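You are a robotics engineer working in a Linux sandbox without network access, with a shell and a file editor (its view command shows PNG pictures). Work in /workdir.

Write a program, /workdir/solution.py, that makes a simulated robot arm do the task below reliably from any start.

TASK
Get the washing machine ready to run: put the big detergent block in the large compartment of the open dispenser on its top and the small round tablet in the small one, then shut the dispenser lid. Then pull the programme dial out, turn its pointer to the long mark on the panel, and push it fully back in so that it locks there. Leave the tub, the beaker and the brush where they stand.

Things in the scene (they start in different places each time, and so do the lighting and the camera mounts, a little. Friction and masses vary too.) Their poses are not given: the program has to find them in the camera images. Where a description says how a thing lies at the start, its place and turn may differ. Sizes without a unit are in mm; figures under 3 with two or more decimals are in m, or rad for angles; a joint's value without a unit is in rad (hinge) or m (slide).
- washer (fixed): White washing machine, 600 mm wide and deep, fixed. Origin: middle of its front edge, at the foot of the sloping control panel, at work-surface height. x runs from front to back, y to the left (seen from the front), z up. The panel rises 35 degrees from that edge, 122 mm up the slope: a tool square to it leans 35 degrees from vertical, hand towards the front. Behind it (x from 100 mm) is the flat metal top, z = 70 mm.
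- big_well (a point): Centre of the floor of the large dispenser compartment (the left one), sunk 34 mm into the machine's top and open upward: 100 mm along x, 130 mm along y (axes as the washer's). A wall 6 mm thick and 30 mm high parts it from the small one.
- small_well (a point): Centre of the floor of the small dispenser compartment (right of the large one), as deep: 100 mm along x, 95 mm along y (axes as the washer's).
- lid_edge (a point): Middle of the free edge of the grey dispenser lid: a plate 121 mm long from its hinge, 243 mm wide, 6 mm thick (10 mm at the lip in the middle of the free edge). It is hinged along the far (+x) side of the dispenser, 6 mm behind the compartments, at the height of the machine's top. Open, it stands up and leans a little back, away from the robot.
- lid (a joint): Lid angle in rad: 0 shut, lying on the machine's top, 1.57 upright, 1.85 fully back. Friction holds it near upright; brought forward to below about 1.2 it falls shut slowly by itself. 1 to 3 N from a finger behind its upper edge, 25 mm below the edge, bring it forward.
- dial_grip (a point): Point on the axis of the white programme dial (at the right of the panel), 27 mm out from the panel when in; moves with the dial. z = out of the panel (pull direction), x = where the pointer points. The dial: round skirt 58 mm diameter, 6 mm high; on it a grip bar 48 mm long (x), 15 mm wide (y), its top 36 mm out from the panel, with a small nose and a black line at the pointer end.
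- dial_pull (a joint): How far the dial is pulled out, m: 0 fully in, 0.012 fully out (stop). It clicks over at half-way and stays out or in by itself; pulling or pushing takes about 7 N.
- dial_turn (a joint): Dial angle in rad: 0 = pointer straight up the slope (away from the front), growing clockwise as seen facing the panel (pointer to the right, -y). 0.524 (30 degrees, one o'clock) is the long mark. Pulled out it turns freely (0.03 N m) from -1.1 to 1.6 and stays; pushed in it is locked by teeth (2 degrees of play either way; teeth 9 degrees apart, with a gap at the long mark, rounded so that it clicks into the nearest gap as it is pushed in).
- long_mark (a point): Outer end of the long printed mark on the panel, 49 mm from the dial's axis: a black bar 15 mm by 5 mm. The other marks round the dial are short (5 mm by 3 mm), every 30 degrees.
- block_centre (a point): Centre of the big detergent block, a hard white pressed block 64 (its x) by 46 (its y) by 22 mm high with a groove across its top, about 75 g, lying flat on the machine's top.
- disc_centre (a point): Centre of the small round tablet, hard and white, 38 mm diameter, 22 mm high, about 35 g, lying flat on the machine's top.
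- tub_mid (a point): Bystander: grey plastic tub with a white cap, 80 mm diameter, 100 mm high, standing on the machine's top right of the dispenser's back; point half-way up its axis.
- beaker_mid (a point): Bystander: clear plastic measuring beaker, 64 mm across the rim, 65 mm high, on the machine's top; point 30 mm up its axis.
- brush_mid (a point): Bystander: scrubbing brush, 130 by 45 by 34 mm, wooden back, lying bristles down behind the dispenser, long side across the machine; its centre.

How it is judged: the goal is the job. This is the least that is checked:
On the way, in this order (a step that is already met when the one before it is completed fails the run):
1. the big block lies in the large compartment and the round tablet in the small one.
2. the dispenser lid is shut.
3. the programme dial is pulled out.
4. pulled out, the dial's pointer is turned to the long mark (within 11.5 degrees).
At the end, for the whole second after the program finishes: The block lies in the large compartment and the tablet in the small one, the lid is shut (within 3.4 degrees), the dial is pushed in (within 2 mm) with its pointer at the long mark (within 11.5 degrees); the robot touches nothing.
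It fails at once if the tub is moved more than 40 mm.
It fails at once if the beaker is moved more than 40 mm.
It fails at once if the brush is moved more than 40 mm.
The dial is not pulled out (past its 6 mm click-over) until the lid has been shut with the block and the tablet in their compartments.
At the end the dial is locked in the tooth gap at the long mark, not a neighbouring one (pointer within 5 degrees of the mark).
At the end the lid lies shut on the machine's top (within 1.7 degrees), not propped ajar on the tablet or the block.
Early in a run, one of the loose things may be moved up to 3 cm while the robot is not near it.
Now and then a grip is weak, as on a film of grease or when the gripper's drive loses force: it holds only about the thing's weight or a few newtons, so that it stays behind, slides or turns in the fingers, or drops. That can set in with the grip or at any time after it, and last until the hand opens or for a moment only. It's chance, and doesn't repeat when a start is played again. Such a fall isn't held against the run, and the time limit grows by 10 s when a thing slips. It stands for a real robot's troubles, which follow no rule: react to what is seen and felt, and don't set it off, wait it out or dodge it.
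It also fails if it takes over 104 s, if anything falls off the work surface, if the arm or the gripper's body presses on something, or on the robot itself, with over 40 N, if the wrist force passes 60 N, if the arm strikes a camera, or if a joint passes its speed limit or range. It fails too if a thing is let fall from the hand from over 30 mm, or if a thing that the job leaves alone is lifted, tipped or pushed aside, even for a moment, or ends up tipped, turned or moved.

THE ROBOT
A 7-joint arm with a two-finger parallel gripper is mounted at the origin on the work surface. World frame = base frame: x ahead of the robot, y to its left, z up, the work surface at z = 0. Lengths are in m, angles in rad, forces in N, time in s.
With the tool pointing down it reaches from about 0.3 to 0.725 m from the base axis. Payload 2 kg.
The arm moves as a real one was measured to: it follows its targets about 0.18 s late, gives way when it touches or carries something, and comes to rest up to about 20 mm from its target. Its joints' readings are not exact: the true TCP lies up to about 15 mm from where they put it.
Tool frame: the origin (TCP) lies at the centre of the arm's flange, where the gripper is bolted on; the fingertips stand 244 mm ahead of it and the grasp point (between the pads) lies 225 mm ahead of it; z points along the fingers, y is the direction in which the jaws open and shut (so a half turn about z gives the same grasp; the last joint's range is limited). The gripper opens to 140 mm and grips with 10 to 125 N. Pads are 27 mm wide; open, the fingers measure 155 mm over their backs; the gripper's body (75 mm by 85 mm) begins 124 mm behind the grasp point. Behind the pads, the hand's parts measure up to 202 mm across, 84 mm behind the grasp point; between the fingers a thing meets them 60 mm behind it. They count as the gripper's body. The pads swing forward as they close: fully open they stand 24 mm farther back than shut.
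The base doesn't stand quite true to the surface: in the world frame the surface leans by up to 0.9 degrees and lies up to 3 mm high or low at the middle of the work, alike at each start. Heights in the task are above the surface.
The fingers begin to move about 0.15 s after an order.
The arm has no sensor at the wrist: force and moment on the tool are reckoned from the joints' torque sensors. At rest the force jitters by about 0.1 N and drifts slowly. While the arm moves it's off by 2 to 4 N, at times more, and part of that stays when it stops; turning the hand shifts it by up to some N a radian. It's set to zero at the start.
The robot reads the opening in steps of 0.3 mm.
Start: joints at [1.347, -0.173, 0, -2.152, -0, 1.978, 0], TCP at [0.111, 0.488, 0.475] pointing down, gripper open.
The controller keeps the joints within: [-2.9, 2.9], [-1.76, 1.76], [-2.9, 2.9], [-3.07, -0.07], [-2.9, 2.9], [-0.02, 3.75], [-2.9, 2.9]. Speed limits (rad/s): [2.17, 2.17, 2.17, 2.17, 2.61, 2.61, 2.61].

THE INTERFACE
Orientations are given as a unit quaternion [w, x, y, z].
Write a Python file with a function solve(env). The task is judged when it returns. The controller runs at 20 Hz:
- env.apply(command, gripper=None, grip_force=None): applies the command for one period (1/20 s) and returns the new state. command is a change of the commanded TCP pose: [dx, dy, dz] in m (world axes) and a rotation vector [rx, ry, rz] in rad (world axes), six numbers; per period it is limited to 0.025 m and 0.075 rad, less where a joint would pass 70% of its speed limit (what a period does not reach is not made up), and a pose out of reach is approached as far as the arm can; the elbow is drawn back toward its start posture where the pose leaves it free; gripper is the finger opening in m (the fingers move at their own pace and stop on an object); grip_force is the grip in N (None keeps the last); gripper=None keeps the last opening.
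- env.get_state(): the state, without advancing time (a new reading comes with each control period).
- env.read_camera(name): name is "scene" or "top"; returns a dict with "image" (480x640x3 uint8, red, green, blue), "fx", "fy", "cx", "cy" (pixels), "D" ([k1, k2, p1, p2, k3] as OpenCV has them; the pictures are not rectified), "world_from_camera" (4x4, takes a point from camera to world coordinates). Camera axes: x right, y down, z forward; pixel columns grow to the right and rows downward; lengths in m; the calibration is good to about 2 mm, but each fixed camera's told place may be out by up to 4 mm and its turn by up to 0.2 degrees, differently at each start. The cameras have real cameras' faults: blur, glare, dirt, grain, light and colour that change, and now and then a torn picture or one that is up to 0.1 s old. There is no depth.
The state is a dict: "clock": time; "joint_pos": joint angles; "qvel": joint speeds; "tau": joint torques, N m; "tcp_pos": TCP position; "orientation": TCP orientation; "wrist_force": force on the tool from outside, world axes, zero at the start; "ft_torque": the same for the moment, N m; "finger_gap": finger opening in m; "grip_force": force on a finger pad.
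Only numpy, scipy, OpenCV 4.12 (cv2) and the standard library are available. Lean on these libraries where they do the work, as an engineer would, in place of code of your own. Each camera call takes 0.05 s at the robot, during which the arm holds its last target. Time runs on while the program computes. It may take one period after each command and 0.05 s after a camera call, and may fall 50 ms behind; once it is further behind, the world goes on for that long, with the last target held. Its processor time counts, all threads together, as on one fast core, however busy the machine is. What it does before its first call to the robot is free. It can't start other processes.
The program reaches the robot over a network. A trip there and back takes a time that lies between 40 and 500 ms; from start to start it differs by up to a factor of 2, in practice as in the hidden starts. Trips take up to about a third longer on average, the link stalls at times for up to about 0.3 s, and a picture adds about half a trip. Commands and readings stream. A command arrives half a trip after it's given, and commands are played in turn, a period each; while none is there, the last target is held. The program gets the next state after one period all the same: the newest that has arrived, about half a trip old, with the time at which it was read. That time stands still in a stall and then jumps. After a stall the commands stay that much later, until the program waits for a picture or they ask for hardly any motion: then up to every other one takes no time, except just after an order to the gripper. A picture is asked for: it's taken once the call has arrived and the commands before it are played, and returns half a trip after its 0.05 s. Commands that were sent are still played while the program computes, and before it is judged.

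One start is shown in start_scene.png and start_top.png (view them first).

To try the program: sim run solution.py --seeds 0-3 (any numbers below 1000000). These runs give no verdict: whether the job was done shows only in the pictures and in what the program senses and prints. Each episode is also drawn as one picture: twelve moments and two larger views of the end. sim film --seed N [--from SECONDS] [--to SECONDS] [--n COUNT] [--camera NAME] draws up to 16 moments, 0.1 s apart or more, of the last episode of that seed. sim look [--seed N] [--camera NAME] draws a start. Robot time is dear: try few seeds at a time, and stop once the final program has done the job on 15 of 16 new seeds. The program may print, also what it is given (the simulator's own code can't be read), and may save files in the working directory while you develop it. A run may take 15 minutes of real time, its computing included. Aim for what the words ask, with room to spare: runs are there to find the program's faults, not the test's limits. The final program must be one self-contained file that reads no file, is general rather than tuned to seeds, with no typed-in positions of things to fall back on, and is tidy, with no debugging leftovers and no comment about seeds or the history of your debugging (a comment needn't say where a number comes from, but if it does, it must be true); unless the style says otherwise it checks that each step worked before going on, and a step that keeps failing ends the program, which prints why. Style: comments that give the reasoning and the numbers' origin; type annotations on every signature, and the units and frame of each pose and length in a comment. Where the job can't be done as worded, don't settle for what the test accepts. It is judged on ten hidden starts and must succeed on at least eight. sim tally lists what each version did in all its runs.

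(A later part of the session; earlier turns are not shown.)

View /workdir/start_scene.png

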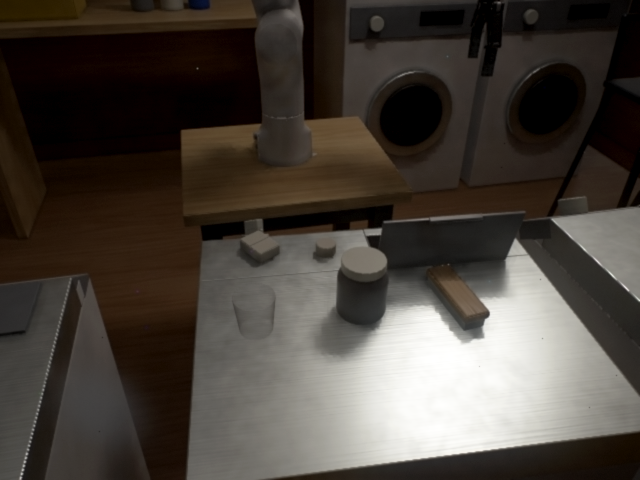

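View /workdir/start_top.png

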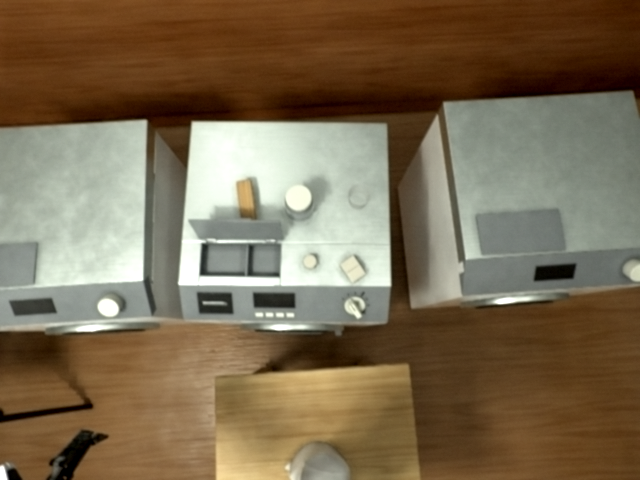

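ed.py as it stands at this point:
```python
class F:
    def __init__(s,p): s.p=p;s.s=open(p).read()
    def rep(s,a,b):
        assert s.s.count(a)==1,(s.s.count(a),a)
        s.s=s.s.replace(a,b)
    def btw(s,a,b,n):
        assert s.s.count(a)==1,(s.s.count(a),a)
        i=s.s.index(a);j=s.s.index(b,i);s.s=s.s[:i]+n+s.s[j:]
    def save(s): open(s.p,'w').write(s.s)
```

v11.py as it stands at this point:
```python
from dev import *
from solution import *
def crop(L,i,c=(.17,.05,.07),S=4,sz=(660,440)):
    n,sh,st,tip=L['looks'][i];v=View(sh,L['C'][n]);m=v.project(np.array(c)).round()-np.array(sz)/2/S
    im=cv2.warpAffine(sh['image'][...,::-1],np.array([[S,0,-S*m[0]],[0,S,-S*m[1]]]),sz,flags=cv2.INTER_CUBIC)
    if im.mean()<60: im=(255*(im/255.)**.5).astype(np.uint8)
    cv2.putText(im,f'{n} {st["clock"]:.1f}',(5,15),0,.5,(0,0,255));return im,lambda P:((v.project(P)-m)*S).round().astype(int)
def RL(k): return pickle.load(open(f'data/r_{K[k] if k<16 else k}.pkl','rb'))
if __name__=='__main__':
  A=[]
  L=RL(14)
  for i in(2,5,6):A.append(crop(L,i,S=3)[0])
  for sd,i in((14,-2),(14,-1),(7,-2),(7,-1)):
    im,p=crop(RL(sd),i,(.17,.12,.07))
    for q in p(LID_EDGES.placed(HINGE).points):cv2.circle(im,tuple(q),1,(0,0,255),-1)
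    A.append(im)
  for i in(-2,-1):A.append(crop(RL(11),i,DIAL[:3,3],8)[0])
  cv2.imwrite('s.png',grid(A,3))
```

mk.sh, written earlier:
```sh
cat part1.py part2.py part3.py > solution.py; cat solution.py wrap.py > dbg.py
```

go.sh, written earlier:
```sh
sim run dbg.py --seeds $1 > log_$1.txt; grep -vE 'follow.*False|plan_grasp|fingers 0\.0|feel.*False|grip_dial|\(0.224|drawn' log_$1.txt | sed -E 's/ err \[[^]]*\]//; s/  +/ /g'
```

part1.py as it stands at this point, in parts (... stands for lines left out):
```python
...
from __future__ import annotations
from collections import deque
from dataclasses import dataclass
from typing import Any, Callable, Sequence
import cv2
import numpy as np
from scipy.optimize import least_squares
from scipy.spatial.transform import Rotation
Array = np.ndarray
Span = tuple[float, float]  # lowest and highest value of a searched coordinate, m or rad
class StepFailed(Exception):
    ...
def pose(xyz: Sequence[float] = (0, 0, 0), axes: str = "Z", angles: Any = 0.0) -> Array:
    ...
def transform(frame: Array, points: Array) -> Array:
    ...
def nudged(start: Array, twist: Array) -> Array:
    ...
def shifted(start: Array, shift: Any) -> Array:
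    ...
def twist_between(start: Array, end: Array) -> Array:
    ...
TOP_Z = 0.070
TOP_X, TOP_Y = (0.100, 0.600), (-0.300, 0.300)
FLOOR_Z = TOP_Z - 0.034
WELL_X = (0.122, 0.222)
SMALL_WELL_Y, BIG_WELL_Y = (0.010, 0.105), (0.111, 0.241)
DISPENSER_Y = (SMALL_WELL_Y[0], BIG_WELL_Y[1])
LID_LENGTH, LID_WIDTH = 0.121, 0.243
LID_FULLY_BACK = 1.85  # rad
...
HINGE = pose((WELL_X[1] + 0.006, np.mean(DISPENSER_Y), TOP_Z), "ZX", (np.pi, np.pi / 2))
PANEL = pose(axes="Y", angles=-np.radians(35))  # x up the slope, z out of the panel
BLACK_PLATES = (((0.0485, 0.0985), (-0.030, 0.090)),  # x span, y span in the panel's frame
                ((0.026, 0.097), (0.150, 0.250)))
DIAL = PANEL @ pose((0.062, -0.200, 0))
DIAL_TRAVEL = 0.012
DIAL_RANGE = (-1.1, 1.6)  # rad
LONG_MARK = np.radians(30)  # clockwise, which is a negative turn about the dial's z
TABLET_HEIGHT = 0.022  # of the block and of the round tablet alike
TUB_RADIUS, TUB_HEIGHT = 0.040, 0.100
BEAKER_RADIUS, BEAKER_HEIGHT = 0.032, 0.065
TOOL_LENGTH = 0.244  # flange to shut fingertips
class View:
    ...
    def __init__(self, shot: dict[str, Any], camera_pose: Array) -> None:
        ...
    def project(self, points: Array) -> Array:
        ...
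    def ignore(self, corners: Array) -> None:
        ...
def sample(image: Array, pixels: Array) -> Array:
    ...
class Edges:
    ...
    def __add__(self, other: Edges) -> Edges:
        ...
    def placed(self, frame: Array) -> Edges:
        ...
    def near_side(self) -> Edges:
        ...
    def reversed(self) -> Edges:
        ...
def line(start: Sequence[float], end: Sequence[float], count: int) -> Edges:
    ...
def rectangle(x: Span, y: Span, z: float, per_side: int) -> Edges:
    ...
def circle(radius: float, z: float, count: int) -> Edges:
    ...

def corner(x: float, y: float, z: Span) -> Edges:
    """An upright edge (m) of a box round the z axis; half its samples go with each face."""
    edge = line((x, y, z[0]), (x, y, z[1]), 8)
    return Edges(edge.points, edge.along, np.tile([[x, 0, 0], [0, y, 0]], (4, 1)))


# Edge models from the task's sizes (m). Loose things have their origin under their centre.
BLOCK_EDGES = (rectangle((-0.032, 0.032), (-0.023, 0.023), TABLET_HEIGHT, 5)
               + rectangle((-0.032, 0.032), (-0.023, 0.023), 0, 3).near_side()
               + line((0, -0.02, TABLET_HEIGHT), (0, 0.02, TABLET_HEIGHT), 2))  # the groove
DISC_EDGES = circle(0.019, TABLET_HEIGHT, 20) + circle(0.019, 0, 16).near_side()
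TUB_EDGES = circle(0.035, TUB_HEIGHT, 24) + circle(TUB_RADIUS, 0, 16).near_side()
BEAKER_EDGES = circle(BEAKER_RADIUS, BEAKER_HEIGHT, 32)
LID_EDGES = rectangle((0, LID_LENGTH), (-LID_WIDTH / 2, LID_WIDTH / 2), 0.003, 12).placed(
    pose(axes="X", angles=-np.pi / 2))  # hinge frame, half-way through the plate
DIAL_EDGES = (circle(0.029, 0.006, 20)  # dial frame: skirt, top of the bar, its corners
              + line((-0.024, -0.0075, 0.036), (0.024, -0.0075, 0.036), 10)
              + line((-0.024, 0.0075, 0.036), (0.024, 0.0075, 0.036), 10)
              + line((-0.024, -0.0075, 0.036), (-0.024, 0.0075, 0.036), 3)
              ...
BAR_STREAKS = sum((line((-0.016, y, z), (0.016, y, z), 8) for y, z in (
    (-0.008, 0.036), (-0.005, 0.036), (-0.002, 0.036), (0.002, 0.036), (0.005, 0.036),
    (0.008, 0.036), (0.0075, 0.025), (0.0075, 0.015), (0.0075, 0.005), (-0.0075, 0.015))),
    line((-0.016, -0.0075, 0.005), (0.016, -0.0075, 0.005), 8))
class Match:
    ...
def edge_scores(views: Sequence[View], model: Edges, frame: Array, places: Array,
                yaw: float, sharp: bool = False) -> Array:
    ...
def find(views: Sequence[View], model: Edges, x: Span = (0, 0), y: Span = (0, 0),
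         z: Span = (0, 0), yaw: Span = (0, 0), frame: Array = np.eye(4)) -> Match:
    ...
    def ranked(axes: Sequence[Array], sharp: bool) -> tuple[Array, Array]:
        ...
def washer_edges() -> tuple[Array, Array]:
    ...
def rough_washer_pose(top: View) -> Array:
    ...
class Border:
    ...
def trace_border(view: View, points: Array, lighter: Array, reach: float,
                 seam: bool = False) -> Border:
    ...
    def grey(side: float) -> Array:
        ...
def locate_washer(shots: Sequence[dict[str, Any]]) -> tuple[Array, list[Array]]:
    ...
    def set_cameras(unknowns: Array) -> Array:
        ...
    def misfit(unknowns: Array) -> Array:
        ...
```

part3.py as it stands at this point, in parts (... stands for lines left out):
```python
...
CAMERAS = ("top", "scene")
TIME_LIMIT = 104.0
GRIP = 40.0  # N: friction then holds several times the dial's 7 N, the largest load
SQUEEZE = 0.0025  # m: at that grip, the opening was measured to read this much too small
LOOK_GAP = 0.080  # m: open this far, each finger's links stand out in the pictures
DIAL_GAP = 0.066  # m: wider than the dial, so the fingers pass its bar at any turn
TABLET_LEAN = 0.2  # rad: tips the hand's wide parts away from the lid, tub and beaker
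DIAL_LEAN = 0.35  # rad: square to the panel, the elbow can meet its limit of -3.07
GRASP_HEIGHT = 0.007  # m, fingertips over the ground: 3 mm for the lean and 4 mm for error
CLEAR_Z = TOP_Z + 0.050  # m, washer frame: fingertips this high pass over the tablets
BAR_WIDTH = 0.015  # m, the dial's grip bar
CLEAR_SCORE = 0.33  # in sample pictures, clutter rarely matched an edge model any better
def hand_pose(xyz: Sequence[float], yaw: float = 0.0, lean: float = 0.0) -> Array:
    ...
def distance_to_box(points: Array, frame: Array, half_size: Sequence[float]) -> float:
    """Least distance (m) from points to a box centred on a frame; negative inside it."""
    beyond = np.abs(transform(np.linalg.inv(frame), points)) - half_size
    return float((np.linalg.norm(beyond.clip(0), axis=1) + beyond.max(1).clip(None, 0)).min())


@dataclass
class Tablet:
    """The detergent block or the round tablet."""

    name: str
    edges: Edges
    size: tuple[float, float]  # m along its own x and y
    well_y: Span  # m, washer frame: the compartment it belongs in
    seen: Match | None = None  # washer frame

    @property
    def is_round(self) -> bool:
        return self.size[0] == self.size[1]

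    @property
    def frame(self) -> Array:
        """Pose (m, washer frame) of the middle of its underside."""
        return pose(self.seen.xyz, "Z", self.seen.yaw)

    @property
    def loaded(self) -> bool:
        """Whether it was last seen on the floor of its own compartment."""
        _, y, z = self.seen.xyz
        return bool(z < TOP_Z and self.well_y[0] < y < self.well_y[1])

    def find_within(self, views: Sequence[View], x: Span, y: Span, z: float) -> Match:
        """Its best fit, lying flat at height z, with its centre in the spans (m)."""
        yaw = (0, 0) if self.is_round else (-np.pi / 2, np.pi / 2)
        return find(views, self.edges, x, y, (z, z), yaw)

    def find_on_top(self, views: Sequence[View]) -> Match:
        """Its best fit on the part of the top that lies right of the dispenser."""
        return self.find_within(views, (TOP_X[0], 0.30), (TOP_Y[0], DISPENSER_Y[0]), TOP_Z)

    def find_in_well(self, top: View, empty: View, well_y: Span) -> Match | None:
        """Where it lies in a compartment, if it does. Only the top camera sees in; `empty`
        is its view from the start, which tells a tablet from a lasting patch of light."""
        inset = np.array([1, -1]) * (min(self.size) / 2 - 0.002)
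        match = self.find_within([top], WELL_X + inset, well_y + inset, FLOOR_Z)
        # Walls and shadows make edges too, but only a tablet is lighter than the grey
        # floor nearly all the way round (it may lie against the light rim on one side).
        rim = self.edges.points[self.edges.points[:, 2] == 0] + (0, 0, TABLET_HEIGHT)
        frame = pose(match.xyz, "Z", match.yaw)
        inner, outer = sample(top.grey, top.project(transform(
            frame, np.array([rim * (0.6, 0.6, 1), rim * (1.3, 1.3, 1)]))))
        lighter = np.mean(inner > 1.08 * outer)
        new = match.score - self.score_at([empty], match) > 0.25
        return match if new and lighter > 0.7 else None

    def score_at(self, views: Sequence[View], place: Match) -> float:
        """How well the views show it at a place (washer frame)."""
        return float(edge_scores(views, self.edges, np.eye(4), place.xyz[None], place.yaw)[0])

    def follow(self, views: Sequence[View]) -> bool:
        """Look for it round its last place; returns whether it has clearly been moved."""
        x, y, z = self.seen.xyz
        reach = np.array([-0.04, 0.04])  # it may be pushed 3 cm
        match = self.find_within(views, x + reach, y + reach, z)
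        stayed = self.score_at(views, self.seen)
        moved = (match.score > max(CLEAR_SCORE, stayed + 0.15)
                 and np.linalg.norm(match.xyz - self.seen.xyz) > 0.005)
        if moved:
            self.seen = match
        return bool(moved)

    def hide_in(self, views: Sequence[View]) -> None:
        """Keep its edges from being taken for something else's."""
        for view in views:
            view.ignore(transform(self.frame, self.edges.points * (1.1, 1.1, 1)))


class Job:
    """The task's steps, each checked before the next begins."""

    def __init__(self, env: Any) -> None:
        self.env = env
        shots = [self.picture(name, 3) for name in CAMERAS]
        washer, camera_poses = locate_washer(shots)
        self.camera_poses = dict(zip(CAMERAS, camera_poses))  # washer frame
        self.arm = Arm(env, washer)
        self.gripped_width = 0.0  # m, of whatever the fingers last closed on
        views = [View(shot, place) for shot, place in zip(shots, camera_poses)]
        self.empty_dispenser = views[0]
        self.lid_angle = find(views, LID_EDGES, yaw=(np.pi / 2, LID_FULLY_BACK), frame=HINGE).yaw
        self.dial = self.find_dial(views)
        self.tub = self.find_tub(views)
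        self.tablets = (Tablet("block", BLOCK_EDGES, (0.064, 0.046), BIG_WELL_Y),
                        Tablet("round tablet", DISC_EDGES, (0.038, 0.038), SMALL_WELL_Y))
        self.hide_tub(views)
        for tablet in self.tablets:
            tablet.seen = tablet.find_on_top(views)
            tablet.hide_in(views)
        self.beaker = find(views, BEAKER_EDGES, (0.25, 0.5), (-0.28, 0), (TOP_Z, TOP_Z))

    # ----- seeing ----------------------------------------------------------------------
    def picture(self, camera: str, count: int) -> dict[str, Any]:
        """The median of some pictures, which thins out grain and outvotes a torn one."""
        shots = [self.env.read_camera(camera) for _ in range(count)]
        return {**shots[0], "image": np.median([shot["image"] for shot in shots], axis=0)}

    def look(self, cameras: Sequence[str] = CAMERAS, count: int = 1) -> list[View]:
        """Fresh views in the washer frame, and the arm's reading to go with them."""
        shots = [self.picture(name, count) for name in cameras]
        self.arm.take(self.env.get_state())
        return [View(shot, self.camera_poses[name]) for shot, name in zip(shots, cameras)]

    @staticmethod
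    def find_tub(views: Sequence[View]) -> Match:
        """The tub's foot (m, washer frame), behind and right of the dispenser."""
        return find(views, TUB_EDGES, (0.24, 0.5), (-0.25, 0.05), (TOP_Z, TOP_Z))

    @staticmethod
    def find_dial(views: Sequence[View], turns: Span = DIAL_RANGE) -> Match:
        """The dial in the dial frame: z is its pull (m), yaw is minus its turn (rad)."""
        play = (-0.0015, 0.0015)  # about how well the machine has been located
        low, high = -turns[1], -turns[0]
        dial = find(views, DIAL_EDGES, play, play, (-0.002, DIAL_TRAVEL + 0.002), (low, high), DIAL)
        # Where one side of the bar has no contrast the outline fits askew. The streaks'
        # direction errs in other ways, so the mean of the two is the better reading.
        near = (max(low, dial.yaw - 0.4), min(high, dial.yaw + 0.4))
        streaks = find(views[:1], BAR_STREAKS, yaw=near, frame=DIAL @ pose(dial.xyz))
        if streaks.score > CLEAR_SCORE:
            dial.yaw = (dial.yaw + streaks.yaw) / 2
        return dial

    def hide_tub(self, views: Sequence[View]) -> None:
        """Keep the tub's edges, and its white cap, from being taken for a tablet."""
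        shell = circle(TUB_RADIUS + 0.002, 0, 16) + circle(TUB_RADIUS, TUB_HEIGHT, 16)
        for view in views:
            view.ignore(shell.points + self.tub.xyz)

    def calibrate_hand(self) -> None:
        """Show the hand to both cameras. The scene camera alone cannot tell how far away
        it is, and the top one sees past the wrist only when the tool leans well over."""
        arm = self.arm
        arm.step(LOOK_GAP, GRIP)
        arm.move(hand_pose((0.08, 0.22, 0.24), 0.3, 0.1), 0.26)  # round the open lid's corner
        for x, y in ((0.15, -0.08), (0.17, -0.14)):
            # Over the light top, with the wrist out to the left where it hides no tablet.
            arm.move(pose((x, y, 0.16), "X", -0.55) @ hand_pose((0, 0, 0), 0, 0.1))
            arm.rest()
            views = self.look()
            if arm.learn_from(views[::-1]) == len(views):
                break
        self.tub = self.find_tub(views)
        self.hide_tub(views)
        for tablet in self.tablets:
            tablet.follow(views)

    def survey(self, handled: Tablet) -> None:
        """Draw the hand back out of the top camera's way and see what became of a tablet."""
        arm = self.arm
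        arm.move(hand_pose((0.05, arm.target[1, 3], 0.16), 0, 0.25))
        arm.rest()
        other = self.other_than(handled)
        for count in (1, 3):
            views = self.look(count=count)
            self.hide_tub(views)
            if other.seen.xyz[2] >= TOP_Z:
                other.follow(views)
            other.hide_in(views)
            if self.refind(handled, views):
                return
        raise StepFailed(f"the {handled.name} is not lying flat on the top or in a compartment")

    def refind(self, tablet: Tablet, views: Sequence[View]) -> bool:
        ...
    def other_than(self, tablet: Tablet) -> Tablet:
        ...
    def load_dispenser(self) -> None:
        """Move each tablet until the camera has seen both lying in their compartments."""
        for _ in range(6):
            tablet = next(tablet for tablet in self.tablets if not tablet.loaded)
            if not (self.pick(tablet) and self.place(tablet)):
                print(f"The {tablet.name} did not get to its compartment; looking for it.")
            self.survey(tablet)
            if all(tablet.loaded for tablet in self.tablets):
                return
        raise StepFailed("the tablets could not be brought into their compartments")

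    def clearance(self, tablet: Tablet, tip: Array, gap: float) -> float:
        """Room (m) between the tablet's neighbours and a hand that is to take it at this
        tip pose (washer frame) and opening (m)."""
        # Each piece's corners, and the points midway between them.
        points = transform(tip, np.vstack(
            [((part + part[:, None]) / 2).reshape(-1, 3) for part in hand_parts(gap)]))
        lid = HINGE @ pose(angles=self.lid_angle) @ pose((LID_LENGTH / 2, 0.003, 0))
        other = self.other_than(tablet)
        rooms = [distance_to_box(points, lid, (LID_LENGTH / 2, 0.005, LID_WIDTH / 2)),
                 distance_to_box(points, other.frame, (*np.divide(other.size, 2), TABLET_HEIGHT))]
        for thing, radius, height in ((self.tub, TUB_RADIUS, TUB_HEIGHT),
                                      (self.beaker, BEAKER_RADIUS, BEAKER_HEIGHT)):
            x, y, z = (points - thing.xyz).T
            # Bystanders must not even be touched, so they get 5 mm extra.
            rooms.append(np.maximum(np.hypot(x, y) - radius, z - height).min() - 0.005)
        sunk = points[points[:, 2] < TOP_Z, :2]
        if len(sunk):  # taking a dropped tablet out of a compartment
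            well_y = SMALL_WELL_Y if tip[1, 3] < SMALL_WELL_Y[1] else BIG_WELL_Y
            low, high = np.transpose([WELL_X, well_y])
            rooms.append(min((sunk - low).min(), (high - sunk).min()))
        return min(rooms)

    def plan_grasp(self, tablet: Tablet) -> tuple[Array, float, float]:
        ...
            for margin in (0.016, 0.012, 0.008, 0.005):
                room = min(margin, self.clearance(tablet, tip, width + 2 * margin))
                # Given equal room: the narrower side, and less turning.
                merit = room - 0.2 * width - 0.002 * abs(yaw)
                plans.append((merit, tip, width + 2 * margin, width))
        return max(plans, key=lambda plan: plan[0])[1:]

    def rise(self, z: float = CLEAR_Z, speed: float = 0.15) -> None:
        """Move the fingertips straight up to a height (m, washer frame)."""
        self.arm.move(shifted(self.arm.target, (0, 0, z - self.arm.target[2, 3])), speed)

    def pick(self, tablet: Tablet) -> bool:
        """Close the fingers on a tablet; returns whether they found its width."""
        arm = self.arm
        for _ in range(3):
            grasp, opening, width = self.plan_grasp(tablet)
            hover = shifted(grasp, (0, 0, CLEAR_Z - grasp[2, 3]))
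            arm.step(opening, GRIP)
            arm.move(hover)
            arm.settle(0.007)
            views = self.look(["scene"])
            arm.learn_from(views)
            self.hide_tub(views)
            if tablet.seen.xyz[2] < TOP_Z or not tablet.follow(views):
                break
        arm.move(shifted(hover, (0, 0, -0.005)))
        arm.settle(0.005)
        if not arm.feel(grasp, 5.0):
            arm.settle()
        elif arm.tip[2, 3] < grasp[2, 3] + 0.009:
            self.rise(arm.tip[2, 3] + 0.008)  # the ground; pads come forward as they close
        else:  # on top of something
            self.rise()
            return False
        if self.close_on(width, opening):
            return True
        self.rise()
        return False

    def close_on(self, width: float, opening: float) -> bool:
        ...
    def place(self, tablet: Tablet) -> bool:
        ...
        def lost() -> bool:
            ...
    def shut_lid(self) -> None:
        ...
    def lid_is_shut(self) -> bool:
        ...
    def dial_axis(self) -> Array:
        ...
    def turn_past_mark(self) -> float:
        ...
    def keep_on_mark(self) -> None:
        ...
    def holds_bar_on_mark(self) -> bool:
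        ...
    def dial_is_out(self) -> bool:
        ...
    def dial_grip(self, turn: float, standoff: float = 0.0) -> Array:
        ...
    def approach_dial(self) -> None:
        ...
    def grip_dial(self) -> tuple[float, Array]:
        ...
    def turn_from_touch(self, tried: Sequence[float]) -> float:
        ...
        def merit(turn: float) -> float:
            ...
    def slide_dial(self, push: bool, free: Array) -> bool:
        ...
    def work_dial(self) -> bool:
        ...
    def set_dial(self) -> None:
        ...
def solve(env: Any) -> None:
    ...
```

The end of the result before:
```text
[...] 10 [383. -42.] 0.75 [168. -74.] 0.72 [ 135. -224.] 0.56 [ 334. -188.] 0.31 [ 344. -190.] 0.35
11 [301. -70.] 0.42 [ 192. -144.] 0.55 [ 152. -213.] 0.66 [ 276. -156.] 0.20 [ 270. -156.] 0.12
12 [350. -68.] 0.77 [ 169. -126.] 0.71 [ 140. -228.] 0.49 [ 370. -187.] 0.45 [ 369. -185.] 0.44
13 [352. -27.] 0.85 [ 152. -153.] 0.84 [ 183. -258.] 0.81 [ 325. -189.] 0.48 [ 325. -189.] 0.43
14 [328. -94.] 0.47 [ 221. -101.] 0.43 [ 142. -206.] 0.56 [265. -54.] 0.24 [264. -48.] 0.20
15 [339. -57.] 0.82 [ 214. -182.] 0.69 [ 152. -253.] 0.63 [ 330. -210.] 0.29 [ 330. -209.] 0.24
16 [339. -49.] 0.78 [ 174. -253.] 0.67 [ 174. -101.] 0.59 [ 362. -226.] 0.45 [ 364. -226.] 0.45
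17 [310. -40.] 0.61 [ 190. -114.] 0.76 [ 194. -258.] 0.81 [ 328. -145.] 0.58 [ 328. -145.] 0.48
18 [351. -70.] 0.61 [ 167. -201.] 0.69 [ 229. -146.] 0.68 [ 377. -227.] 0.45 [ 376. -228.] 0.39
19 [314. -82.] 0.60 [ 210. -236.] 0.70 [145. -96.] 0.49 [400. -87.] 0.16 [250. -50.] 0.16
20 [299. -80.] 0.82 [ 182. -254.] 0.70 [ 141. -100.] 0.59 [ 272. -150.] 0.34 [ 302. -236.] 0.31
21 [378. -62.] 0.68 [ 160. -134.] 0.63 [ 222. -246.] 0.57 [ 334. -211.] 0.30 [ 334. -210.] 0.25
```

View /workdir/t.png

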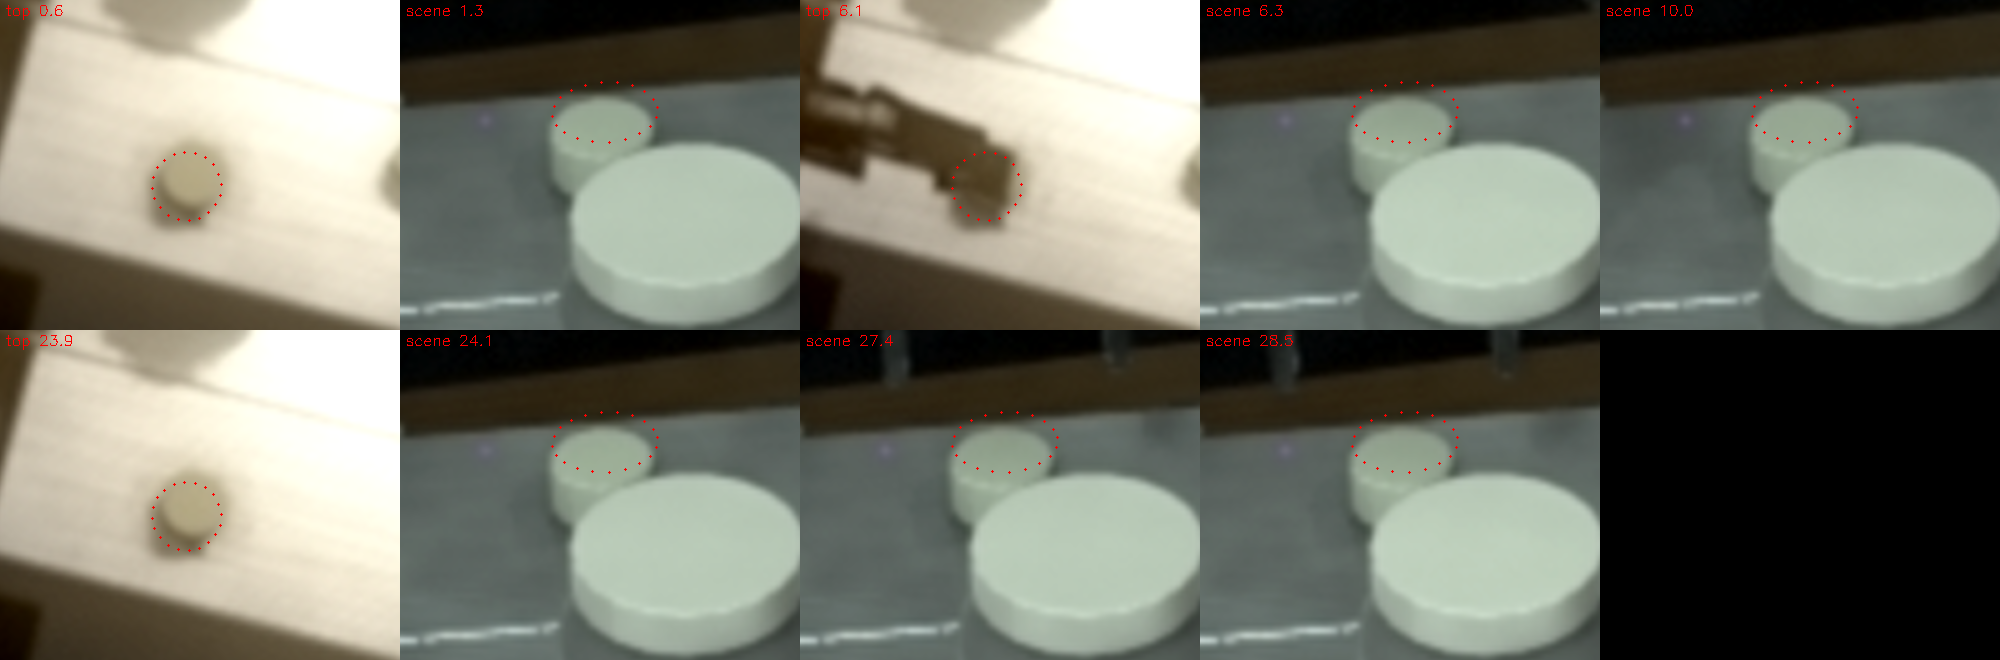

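```bash
cd /workdir; python3 - <<'E'
from ed import F
f=F('part1.py')
f.rep("BEAKER_EDGES = circle(BEAKER_RADIUS, BEAKER_HEIGHT, 32)","BEAKER_EDGES = circle(BEAKER_RADIUS, BEAKER_HEIGHT, 32) + circle(0.025, 0.002, 32)")
f.rep("# Edge models from the task's sizes (m). Loose things have their origin under their centre.","# Edge models (m) from the task's sizes; the tub's cap and the beaker's foot are judged from\n# pictures. Loose things have their origin under their centre.")
f.save()
f=F('part3.py')
f.btw("        self.tub = self.find_tub(views)\n        self.tablets","        self.tablets","        self.tub: Match | None = None  # washer frame; None as long as it hasn't been seen\n        self.beaker: Match | None = None\n")
f.rep("        self.hide_tub(views)\n        for tablet in self.tablets:\n            tablet.seen","        self.watch_tub(views)\n        for tablet in self.tablets:\n            tablet.seen")
f.btw("        self.beaker = find(","\n    # ----- seeing","        self.watch_beaker(views)\n")
f.btw("    @staticmethod\n    def find_tub","    @staticmethod\n    def find_dial","")
f.btw("    def hide_tub","    def calibrate_hand",'''    def watch_tub(self, views: Sequence[View]) -> None:
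        """Note where the tub stands, and keep its white cap from being taken for a tablet."""
        match = find(views, TUB_EDGES, (0.24, 0.5), (-0.25, 0.05), (TOP_Z, TOP_Z))
        if match.score > CLEAR_SCORE:
            self.tub = match
        if self.tub is not None:
            shell = circle(TUB_RADIUS + 0.002, 0, 16) + circle(TUB_RADIUS, TUB_HEIGHT, 16)
            for view in views:
                view.ignore(shell.points + self.tub.xyz)

    def watch_beaker(self, views: Sequence[View]) -> None:
        """Note where the beaker stands, if it shows. Being clear it is always faint, so
        the tub and the tablets must have been hidden in the views."""
        match = find(views, BEAKER_EDGES, (0.25, 0.5), (-0.28, 0), (TOP_Z, TOP_Z))
        if match.score > 0.23:
            self.beaker = match

''')
f.rep('''        self.tub = self.find_tub(views)
        self.hide_tub(views)
        for tablet in self.tablets:
            tablet.follow(views)
''','''        self.watch_tub(views)
        self.hide_hand(views)
        for tablet in self.tablets:
            tablet.follow(views)
            tablet.hide_in(views)
        self.watch_beaker(views)
''')
f.rep("    def calibrate_hand",'''    def hide_hand(self, views: Sequence[View]) -> None:
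        """Keep the fingers' edges from being taken for a tablet's."""
        for part in hand_parts(self.arm.gap):
            for view in views:
                view.ignore(transform(self.arm.tip, part))

    def calibrate_hand''')
f.s=f.s.replace("self.hide_tub(views)","self.watch_tub(views)")
f.rep('''            if self.refind(handled, views):
''','''            if self.refind(handled, views):
                handled.hide_in(views)
                self.watch_beaker(views)
''')
f.rep('''            x, y, z = (points - thing.xyz).T
''','''            if thing is None:
                continue
            x, y, z = (points - thing.xyz).T
''')
f.rep('''            if tablet.seen.xyz[2] < TOP_Z or not tablet.follow''','''            self.hide_hand(views)
            self.other_than(tablet).hide_in(views)
            if tablet.seen.xyz[2] < TOP_Z or not tablet.follow''')
f.save()
E
sh mk.sh; cat > inj.py <<'E'

_D={3928436:('block',.012),4200470:('block',.045),3897774:('block',.105),4004813:('round tablet',.006)}
_I={'t':None,'n':-1};_pl=Job.place
def _place(j,t):
    _I['t']=t.name
    try: return _pl(j,t)
    finally: _I['t']=None
Job.place=_place
_s2=Arm.step
def _s3(a,gap=None,grip=None):
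    name,y=_D[int(abs(_L['looks'][0][1]['world_from_camera'][0,3])*1e7)]
    if _I['n']<0 and _I['t']==name and a.target[1,3]>y: _I['n']=0;gap=a.gap+.012
    elif _I['n']>=0:
        _I['n']+=1
        if _I['n']==6: gap=0
    return _s2(a,gap,grip)
Arm.step=_s3
def _stop(j): raise StepFailed('test over')
Job.shut_lid=_stop
E
cat inj.py >> dbg.py; sh go.sh 20-23 | grep -v learn_from; cat > v19.py <<'E'
from v11 import *
import sys
A=[]
for k in sys.argv[1:]:
    L=RL(int(k));B=[crop(L,i,(.17,.08,.07),4,(480,260))[0] for i,l in enumerate(L['looks']) if i>3 and l[0]=='top'][:4]
    A+=B+[B[0]*0]*(4-len(B))
cv2.imwrite('t.png',grid(A,4))
E
python3 v19.py 3928436 4200470 3897774 4004813
```

View /workdir/t.png

```text
seed 20: ran (62.77 s, 2.58 s of it while the program computed)
 peaks (forces smoothed over 0.04 s; joint_speed as a share of its limit): {'wrist_N': 18.96, 'joint_speed': 0.42}
 printed:
 2.0 find_dial -> <[ 1.5 -0.5 3. ] 40.0d s0.52> 
 2.1 __init__ -> ([401.4 -5.9 1.5] <[339.5 -49.5 70. ] 0.0d s0.78> <[ 363.5 -226.5 70. ] 0.0d s0.45> block<[ 174. -253. 70.] 9.4d s0.67> round tablet<[ 174. -101.5 70. ] 0.0d s0.59>)
 15.8 fingers 0 40.000 -> tip [ 177.6 -253.9 72.4] F[2. 0. 2.1] gap 44.1 g41
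 The block did not get to its compartment; looking for it.
 21.4 refind block<[163.3 77.7 36. ] 9.4d s0.83> -> True 
 27.4 feel [165. 78. 41.5] 5.000 -> True tip [169.3 78.8 65.8] F[-3.2 -1.9 15.3] gap 56.1 g7
 The block did not get to its compartment; looking for it.
 30.1 refind block<[163.3 77.7 36. ] 9.4d s0.83> -> True 
 35.6 feel [165. 78. 41.5] 5.000 -> True tip [167.6 79. 66.2] F[-3.4 -2.9 16.7] gap 56.1 g8
 The block did not get to its compartment; looking for it.
 38.6 refind block<[162.5 77.4 36. ] 10.7d s0.80> -> True 
 43.6 feel [164.2 77.7 41.5] 5.000 -> True tip [167.3 79.3 66.6] F[-4.7 -3.4 17.8] gap 56.1 g9
 The block did not get to its compartment; looking for it.
 46.4 refind block<[162.5 77.9 36. ] 10.7d s0.84> -> True 
 51.1 feel [164.2 78.2 41.5] 5.000 -> True tip [166.4 79.5 66.9] F[-3.6 -4.6 17.4] gap 56.1 g8
 The block did not get to its compartment; looking for it.
 53.8 refind block<[162.5 77.4 36. ] 10.7d s0.81> -> True 
 58.6 feel [164.2 77.7 41.5] 5.000 -> True tip [166.8 78.9 66.7] F[-4.2 -3.3 17.1] gap 56.1 g8
 The block did not get to its compartment; looking for it.
 61.3 refind block<[163.3 77.7 36. ] 9.4d s0.83> -> True 
 Stopped: the tablets could not be brought into their compartments.
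 key 3928436 q4min -2.68 q6max 2.65
seed 21: ran (58.37 s, 2.63 s of it while the program computed)
 peaks (forces smoothed over 0.04 s; joint_speed as a share of its limit): {'wrist_N': 13.98, 'joint_speed': 0.41}
 printed:
 1.7 find_dial -> <[ 0.5 -0.5 1. ] 17.0d s0.69> 
 2.0 __init__ -> ([430.2 17.3 3.4] <[310. -39.5 70. ] 0.0d s0.61> <[ 327.5 -145. 70. ] 0.0d s0.48> block<[ 190. -114. 70.] -24.3d s0.76> round tablet<[ 194. -258.5 70. ] 0.0d s0.81>)
 14.7 fingers 0 40.000 -> tip [ 191.7 -114.7 77.4] F[ 1.3 -0.1 0.3] gap 43.5 g47
 The block did not get to its compartment; looking for it.
 20.1 refind block<[159. 79.2 36. ] 4.2d s0.87> -> True 
 25.5 feel [160.7 79.3 41.5] 5.000 -> True tip [163.6 80.4 64.6] F[-5. -2.6 12.8] gap 56.1 g6
 The block did not get to its compartment; looking for it.
 28.1 refind block<[159. 79.2 36. ] 4.2d s0.87> -> True 
 32.7 feel [160.7 79.3 41.5] 5.000 -> True tip [161.5 80.3 62.5] F[-3.8 -1. 12.9] gap 56.1 g6
 The block did not get to its compartment; looking for it.
 35.2 refind block<[159. 79.2 36. ] 4.2d s0.87> -> True 
 39.9 feel [160.7 79.3 41.5] 5.000 -> True tip [161.6 80.1 61.8] F[-4. -1.5 12. ] gap 56.1 g6
 The block did not get to its compartment; looking for it.
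 42.4 refind block<[159. 79.2 36. ] 4.2d s0.87> -> True 
 47.1 feel [160.7 79.3 41.5] 5.000 -> True tip [161.5 80.4 61.7] F[-5. -2. 11.7] gap 56.1 g6
 The block did not get to its compartment; looking for it.
 49.6 refind block<[159. 79.2 36. ] 4.2d s0.87> -> True 
 54.4 feel [160.7 79.3 41.5] 5.000 -> True tip [161.5 80.4 61.5] F[-3.5 -3. 11. ] gap 56.1 g6
 The block did not get to its compartment; looking for it.
 56.9 refind block<[159. 79.2 36. ] 4.2d s0.87> -> True 
 Stopped: the tablets could not be brought into their compartments.
 key 4200470 q4min -2.54 q6max 2.59
seed 22: ran (39.37 s, 1.34 s of it while the program computed)
 peaks (forces smoothed over 0.04 s; joint_speed as a share of its limit): {'wrist_N': 6.52, 'joint_speed': 0.41}
 printed:
 1.7 find_dial -> <[-0.5 -0.5 1. ] 7.2d s0.70> 
 2.0 __init__ -> ([415.4 -10.2 2.4] <[351. -70.5 70. ] 0.0d s0.61> <[ 376.5 -228. 70. ] 0.0d s0.39> block<[ 167. -201. 70.] -28.6d s0.69> round tablet<[ 229. -146. 70.] 0.0d s0.68>)
 14.1 fingers 0 40.000 -> tip [ 170.5 -201.2 76.7] F[-0.8 2.1 2.2] gap 43.8 g42
 The block did not get to its compartment; looking for it.
 21.3 refind block<[158. 177.5 36. ] -0.1d s0.92> -> True 
 29.6 fingers 0 40.000 -> tip [ 233.8 -147.2 73.3] F[-0.7 -0.2 0.3] gap 35.4 g40
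 34.5 feel [172. 57.5 29.3] 4.000 0.045 -> True tip [169.6 57.1 40. ] F[-0.9 0.9 3.4] gap 35.4 g40
 37.9 refind round tablet<[163.6 57.3 36. ] 0.0d s0.96> -> True 
 Stopped: test over.
 key 3897774 q4min -2.63 q6max 2.70
seed 23: ran (38.58 s, 1.37 s of it while the program computed)
 peaks (forces smoothed over 0.04 s; joint_speed as a share of its limit): {'wrist_N': 9.35, 'joint_speed': 0.41}
 printed:
 1.6 find_dial -> <[ 1. -0.5 1.5] 13.0d s0.69> 
 1.8 __init__ -> ([423.2 21.1 1.4] <[313.5 -82.5 70. ] 0.0d s0.60> block<[ 210. -235.5 70. ] -22.1d s0.70> round tablet<[145. -96. 70.] 0.0d s0.49>)
 14.0 fingers 0 40.000 -> tip [ 212.6 -236.7 77.8] F[-3.9 -5.2 -0.2] gap 43.8 g41
 20.9 feel [172. 176. 33.8] 4.000 0.045 -> True tip [175.8 177.9 45.5] F[-5.1 -3.7 5.6] gap 43.8 g41
 24.5 refind block<[169.7 179.9 36. ] -0.1d s0.89> -> True 
 27.6 follow round tablet<[153.1 -97.9 70. ] 0.0d s0.47> -> True 
 32.4 fingers 0 40.000 -> tip [156.6 -97.5 77.4] F[-4.1 -2.4 0.7] gap 34.9 g39
 The round tablet did not get to its compartment; looking for it.
 37.1 refind round tablet<[150.9 71.7 36. ] 0.0d s0.85> -> True 
 Stopped: test over.
 key 4004813 q4min -2.56 q6max 2.59
4 run
```

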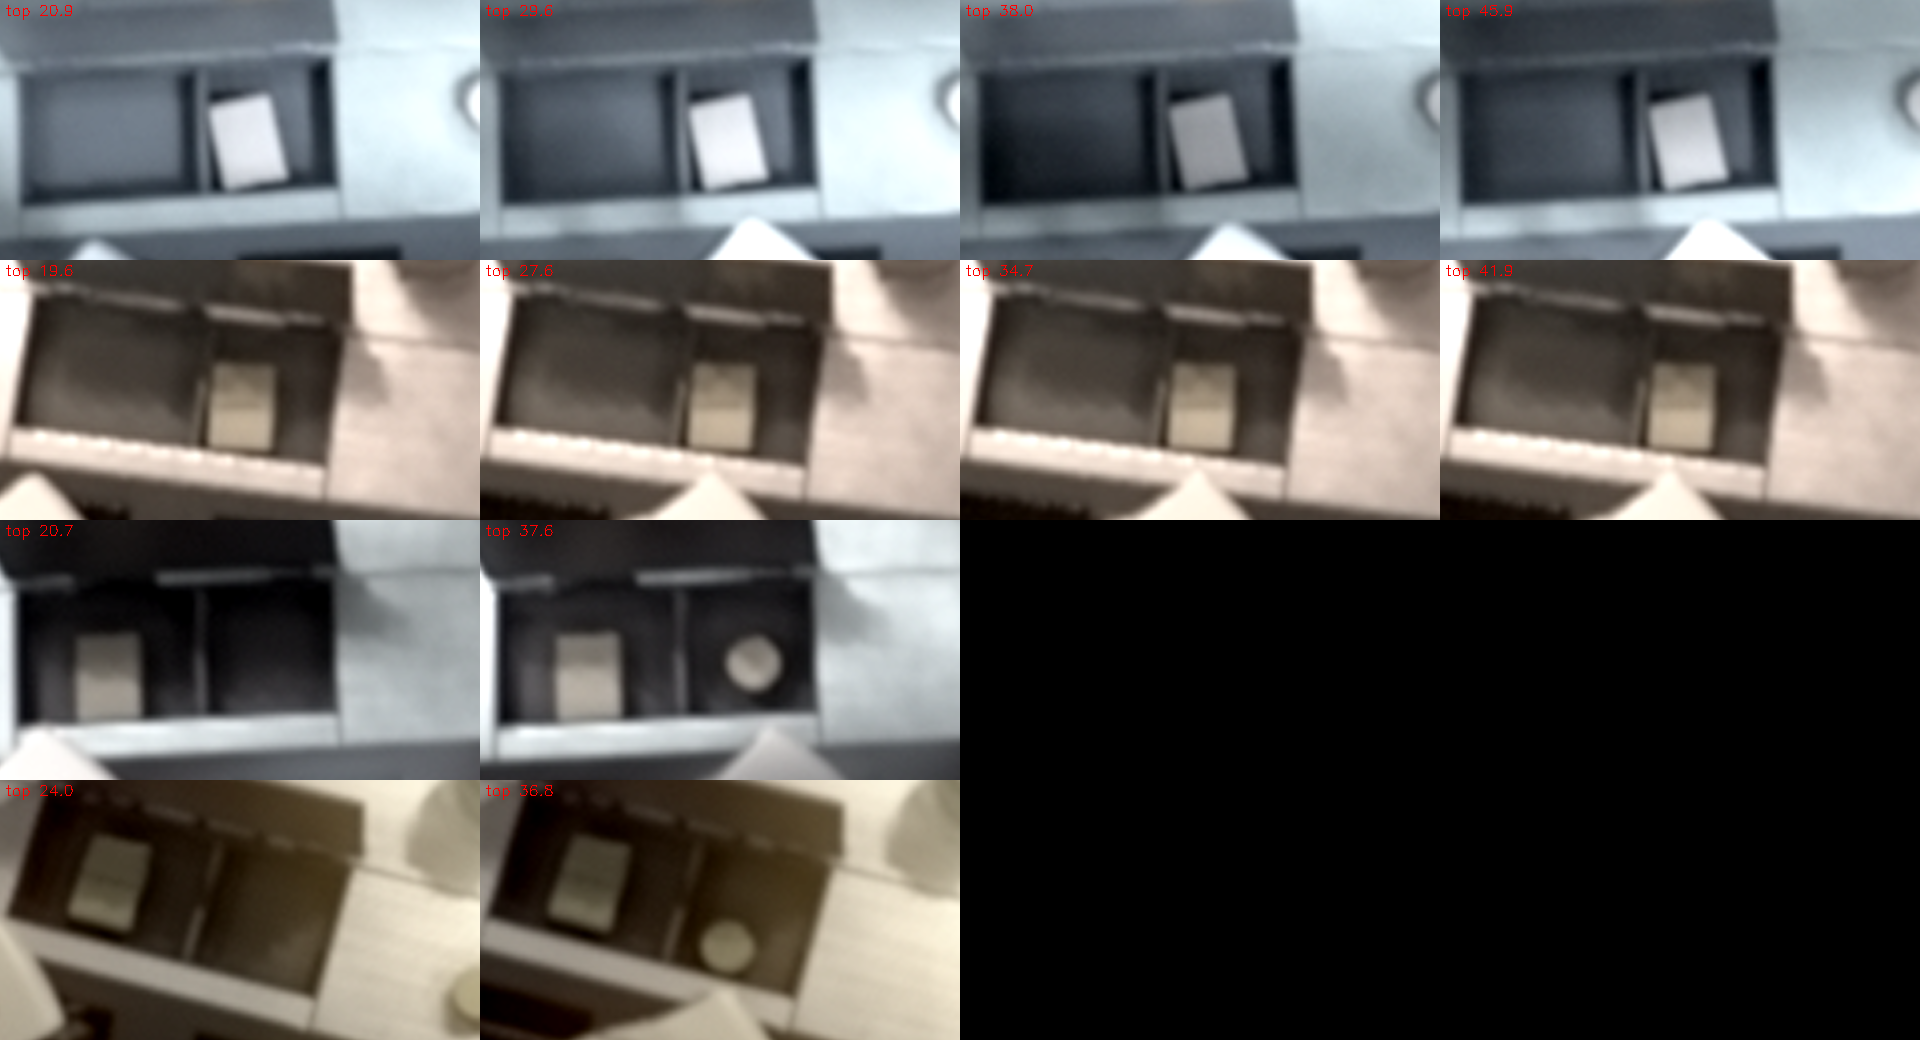

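```bash
cd /workdir; python3 - <<'E'
from ed import F
f=F('part3.py')
f.rep('''            if not (self.pick(tablet) and self.place(tablet)):
''','''            if tablet.room_in_well() < 0.013:  # a finger is 7.5 mm thick
                self.drag_from_wall(tablet)
            elif not (self.pick(tablet) and self.place(tablet)):
''')
f.btw("    @property\n    def loaded","    def find_within",'''    @property
    def well(self) -> Span | None:
        """The y span (m, washer frame) of the compartment it was last seen in, if any."""
        _, y, z = self.seen.xyz
        if z >= TOP_Z:
            return None
        return SMALL_WELL_Y if y < SMALL_WELL_Y[1] else BIG_WELL_Y

    @property
    def loaded(self) -> bool:
        """Whether it was last seen on the floor of its own compartment."""
        return self.well == self.well_y

    def room_in_well(self) -> float:
        """The space (m) between it and the nearer side wall; endless on the machine's top."""
        if self.well is None:
            return np.inf
        y = transform(self.frame, self.edges.points)[:, 1]
        return min(y.min() - self.well[0], self.well[1] - y.max())

''')
f.rep("if other.seen.xyz[2] >= TOP_Z:","if other.well is None:")
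f.rep("if tablet.seen.xyz[2] < TOP_Z or not","if tablet.well is not None or not")
f.btw("        sunk = points[","            rooms.append(min(",'''        if tablet.well is not None:  # it has dropped into the wrong compartment
            sunk = points[points[:, 2] < TOP_Z, :2]
            low, high = np.transpose([WELL_X, tablet.well])
''')
f.rep("    def pick(self",'''    def drag_from_wall(self, tablet: Tablet) -> None:
        """Slide a dropped tablet to the middle of the compartment it lies in, where fingers
        fit on both sides. Pressed on it, the fingertips hold it better than the floor does."""
        arm = self.arm
        skew = (tablet.seen.yaw + np.pi / 4) % (np.pi / 2) - np.pi / 4
        arm.step(0.012, GRIP)
        arm.move(hand_pose((*tablet.seen.xyz[:2], CLEAR_Z), skew))
        self.rise(TOP_Z + 0.012)
        arm.settle(0.004)
        # Aimed 6 mm into the tablet, the arm presses with about 4 N.
        if arm.feel(hand_pose(tablet.seen.xyz, skew), 4.0):
            self.rise(arm.tip[2, 3] - 0.006)
            middle = (np.mean(WELL_X), np.mean(tablet.well), arm.target[2, 3])
            arm.move(hand_pose(middle), 0.03)
            arm.rest()
        self.rise()

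    def pick(self''')
f.rep('"""Move the fingertips straight up to a height','"""Move the fingertips straight up or down to a height')
f.s=f.s.replace("self.rise(","self.to_height(").replace("def rise(self, z: float = CLEAR_Z, speed: float = 0.15)","def to_height(self, z: float)").replace("self.to_height()","self.to_height(CLEAR_Z)").replace("z - self.arm.target[2, 3])), speed)","z - self.arm.target[2, 3])), 0.15)")
f.rep("    def is_round(self) -> bool:\n",'    def is_round(self) -> bool:\n        """Whether it can be gripped from any side."""\n')
f.save()
E
sh mk.sh; cat inj.py >> dbg.py; sh go.sh 20-21 | grep -v learn_from;python3 v19.py 3928436 4200470
```

View /workdir/t.png

```text
seed 20: ran (66.37 s, 1.88 s of it while the program computed)
 peaks (forces smoothed over 0.04 s; joint_speed as a share of its limit): {'wrist_N': 11.76, 'joint_speed': 0.42}
 printed:
 2.0 find_dial -> <[ 1.5 -0.5 3. ] 40.0d s0.52> 
 2.3 __init__ -> ([401.4 -5.9 1.5] <[339.5 -49.5 70. ] 0.0d s0.78> <[ 363.5 -226.5 70. ] 0.0d s0.45> block<[ 174. -253. 70.] 9.4d s0.67> round tablet<[ 174. -101.5 70. ] 0.0d s0.59>)
 16.1 fingers 0 40.000 -> tip [ 177.5 -253.8 73.5] F[ 3.7 -0.4 2.5] gap 43.8 g41
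 The block did not get to its compartment; looking for it.
 21.8 refind block<[161.8 78.2 36. ] 9.6d s0.78> -> True 
 26.6 feel [161.8 78.2 36. ] 4.000 -> True tip [167.4 79.1 57.1] F[ 0.9 -0.8 12.2] gap 12.0 g6
 31.4 refind block<[163.8 58.9 36. ] 6.4d s0.84> -> True 
 39.1 fingers 0 40.000 -> tip [165.4 58.9 41.6] F[ 2.2 -0.3 1.1] gap 44.1 g41
 43.8 feel [172. 176. 31.6] 4.000 0.045 -> True tip [175.3 175.9 42.7] F[ 2.4 -1.8 4.9] gap 44.1 g41
 47.6 refind block<[171. 174. 36.] -2.0d s0.89> -> True 
 55.9 fingers 0 40.000 -> tip [ 180.5 -100.7 77.6] F[ 2.6 -1.2 3.1] gap 35.2 g39
 61.1 feel [172. 57.5 33.6] 4.000 0.045 -> True tip [164.4 56.5 45.1] F[ 2.3 -1.9 5.3] gap 35.2 g40
 64.9 refind round tablet<[162.6 55.7 36. ] 0.0d s0.97> -> True 
 Stopped: test over.
 key 3928436 q4min -2.67 q6max 2.70
seed 21: ran (56.19 s, 1.59 s of it while the program computed)
 peaks (forces smoothed over 0.04 s; joint_speed as a share of its limit): {'wrist_N': 7.73, 'joint_speed': 0.41}
 printed:
 1.7 find_dial -> <[ 0.5 -0.5 1. ] 17.0d s0.69> 
 2.0 __init__ -> ([430.2 17.3 3.4] <[310. -39.5 70. ] 0.0d s0.61> <[ 327.5 -145. 70. ] 0.0d s0.48> block<[ 190. -114. 70.] -24.3d s0.76> round tablet<[ 194. -258.5 70. ] 0.0d s0.81>)
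 14.7 fingers 0 40.000 -> tip [ 191.7 -114.7 77.4] F[ 1.3 -0.1 0.1] gap 43.5 g47
 The block did not get to its compartment; looking for it.
 20.1 refind block<[158. 66.2 36. ] -0.1d s0.89> -> True 
 27.4 fingers 0 40.000 -> tip [160.3 66.7 44.9] F[ 1.2 -1.5 1.4] gap 43.8 g42
 32.0 feel [172. 176. 34.9] 4.000 0.045 -> True tip [174.2 176.2 45. ] F[-0.5 -2. 5. ] gap 43.8 g42
 35.5 refind block<[173.5 177. 36. ] -0.9d s0.90> -> True 
 45.2 fingers 0 40.000 -> tip [ 196.4 -259.2 76.3] F[ 1.3 -0.9 0.8] gap 35.2 g40
 51.2 feel [172. 57.5 32.3] 4.000 0.045 -> True tip [178.9 60. 42.5] F[-0.6 0.5 5.5] gap 35.2 g40
 54.8 refind round tablet<[176.7 62.5 36. ] 0.0d s0.95> -> True 
 Stopped: test over.
 key 4200470 q4min -2.55 q6max 2.64
2 run
```

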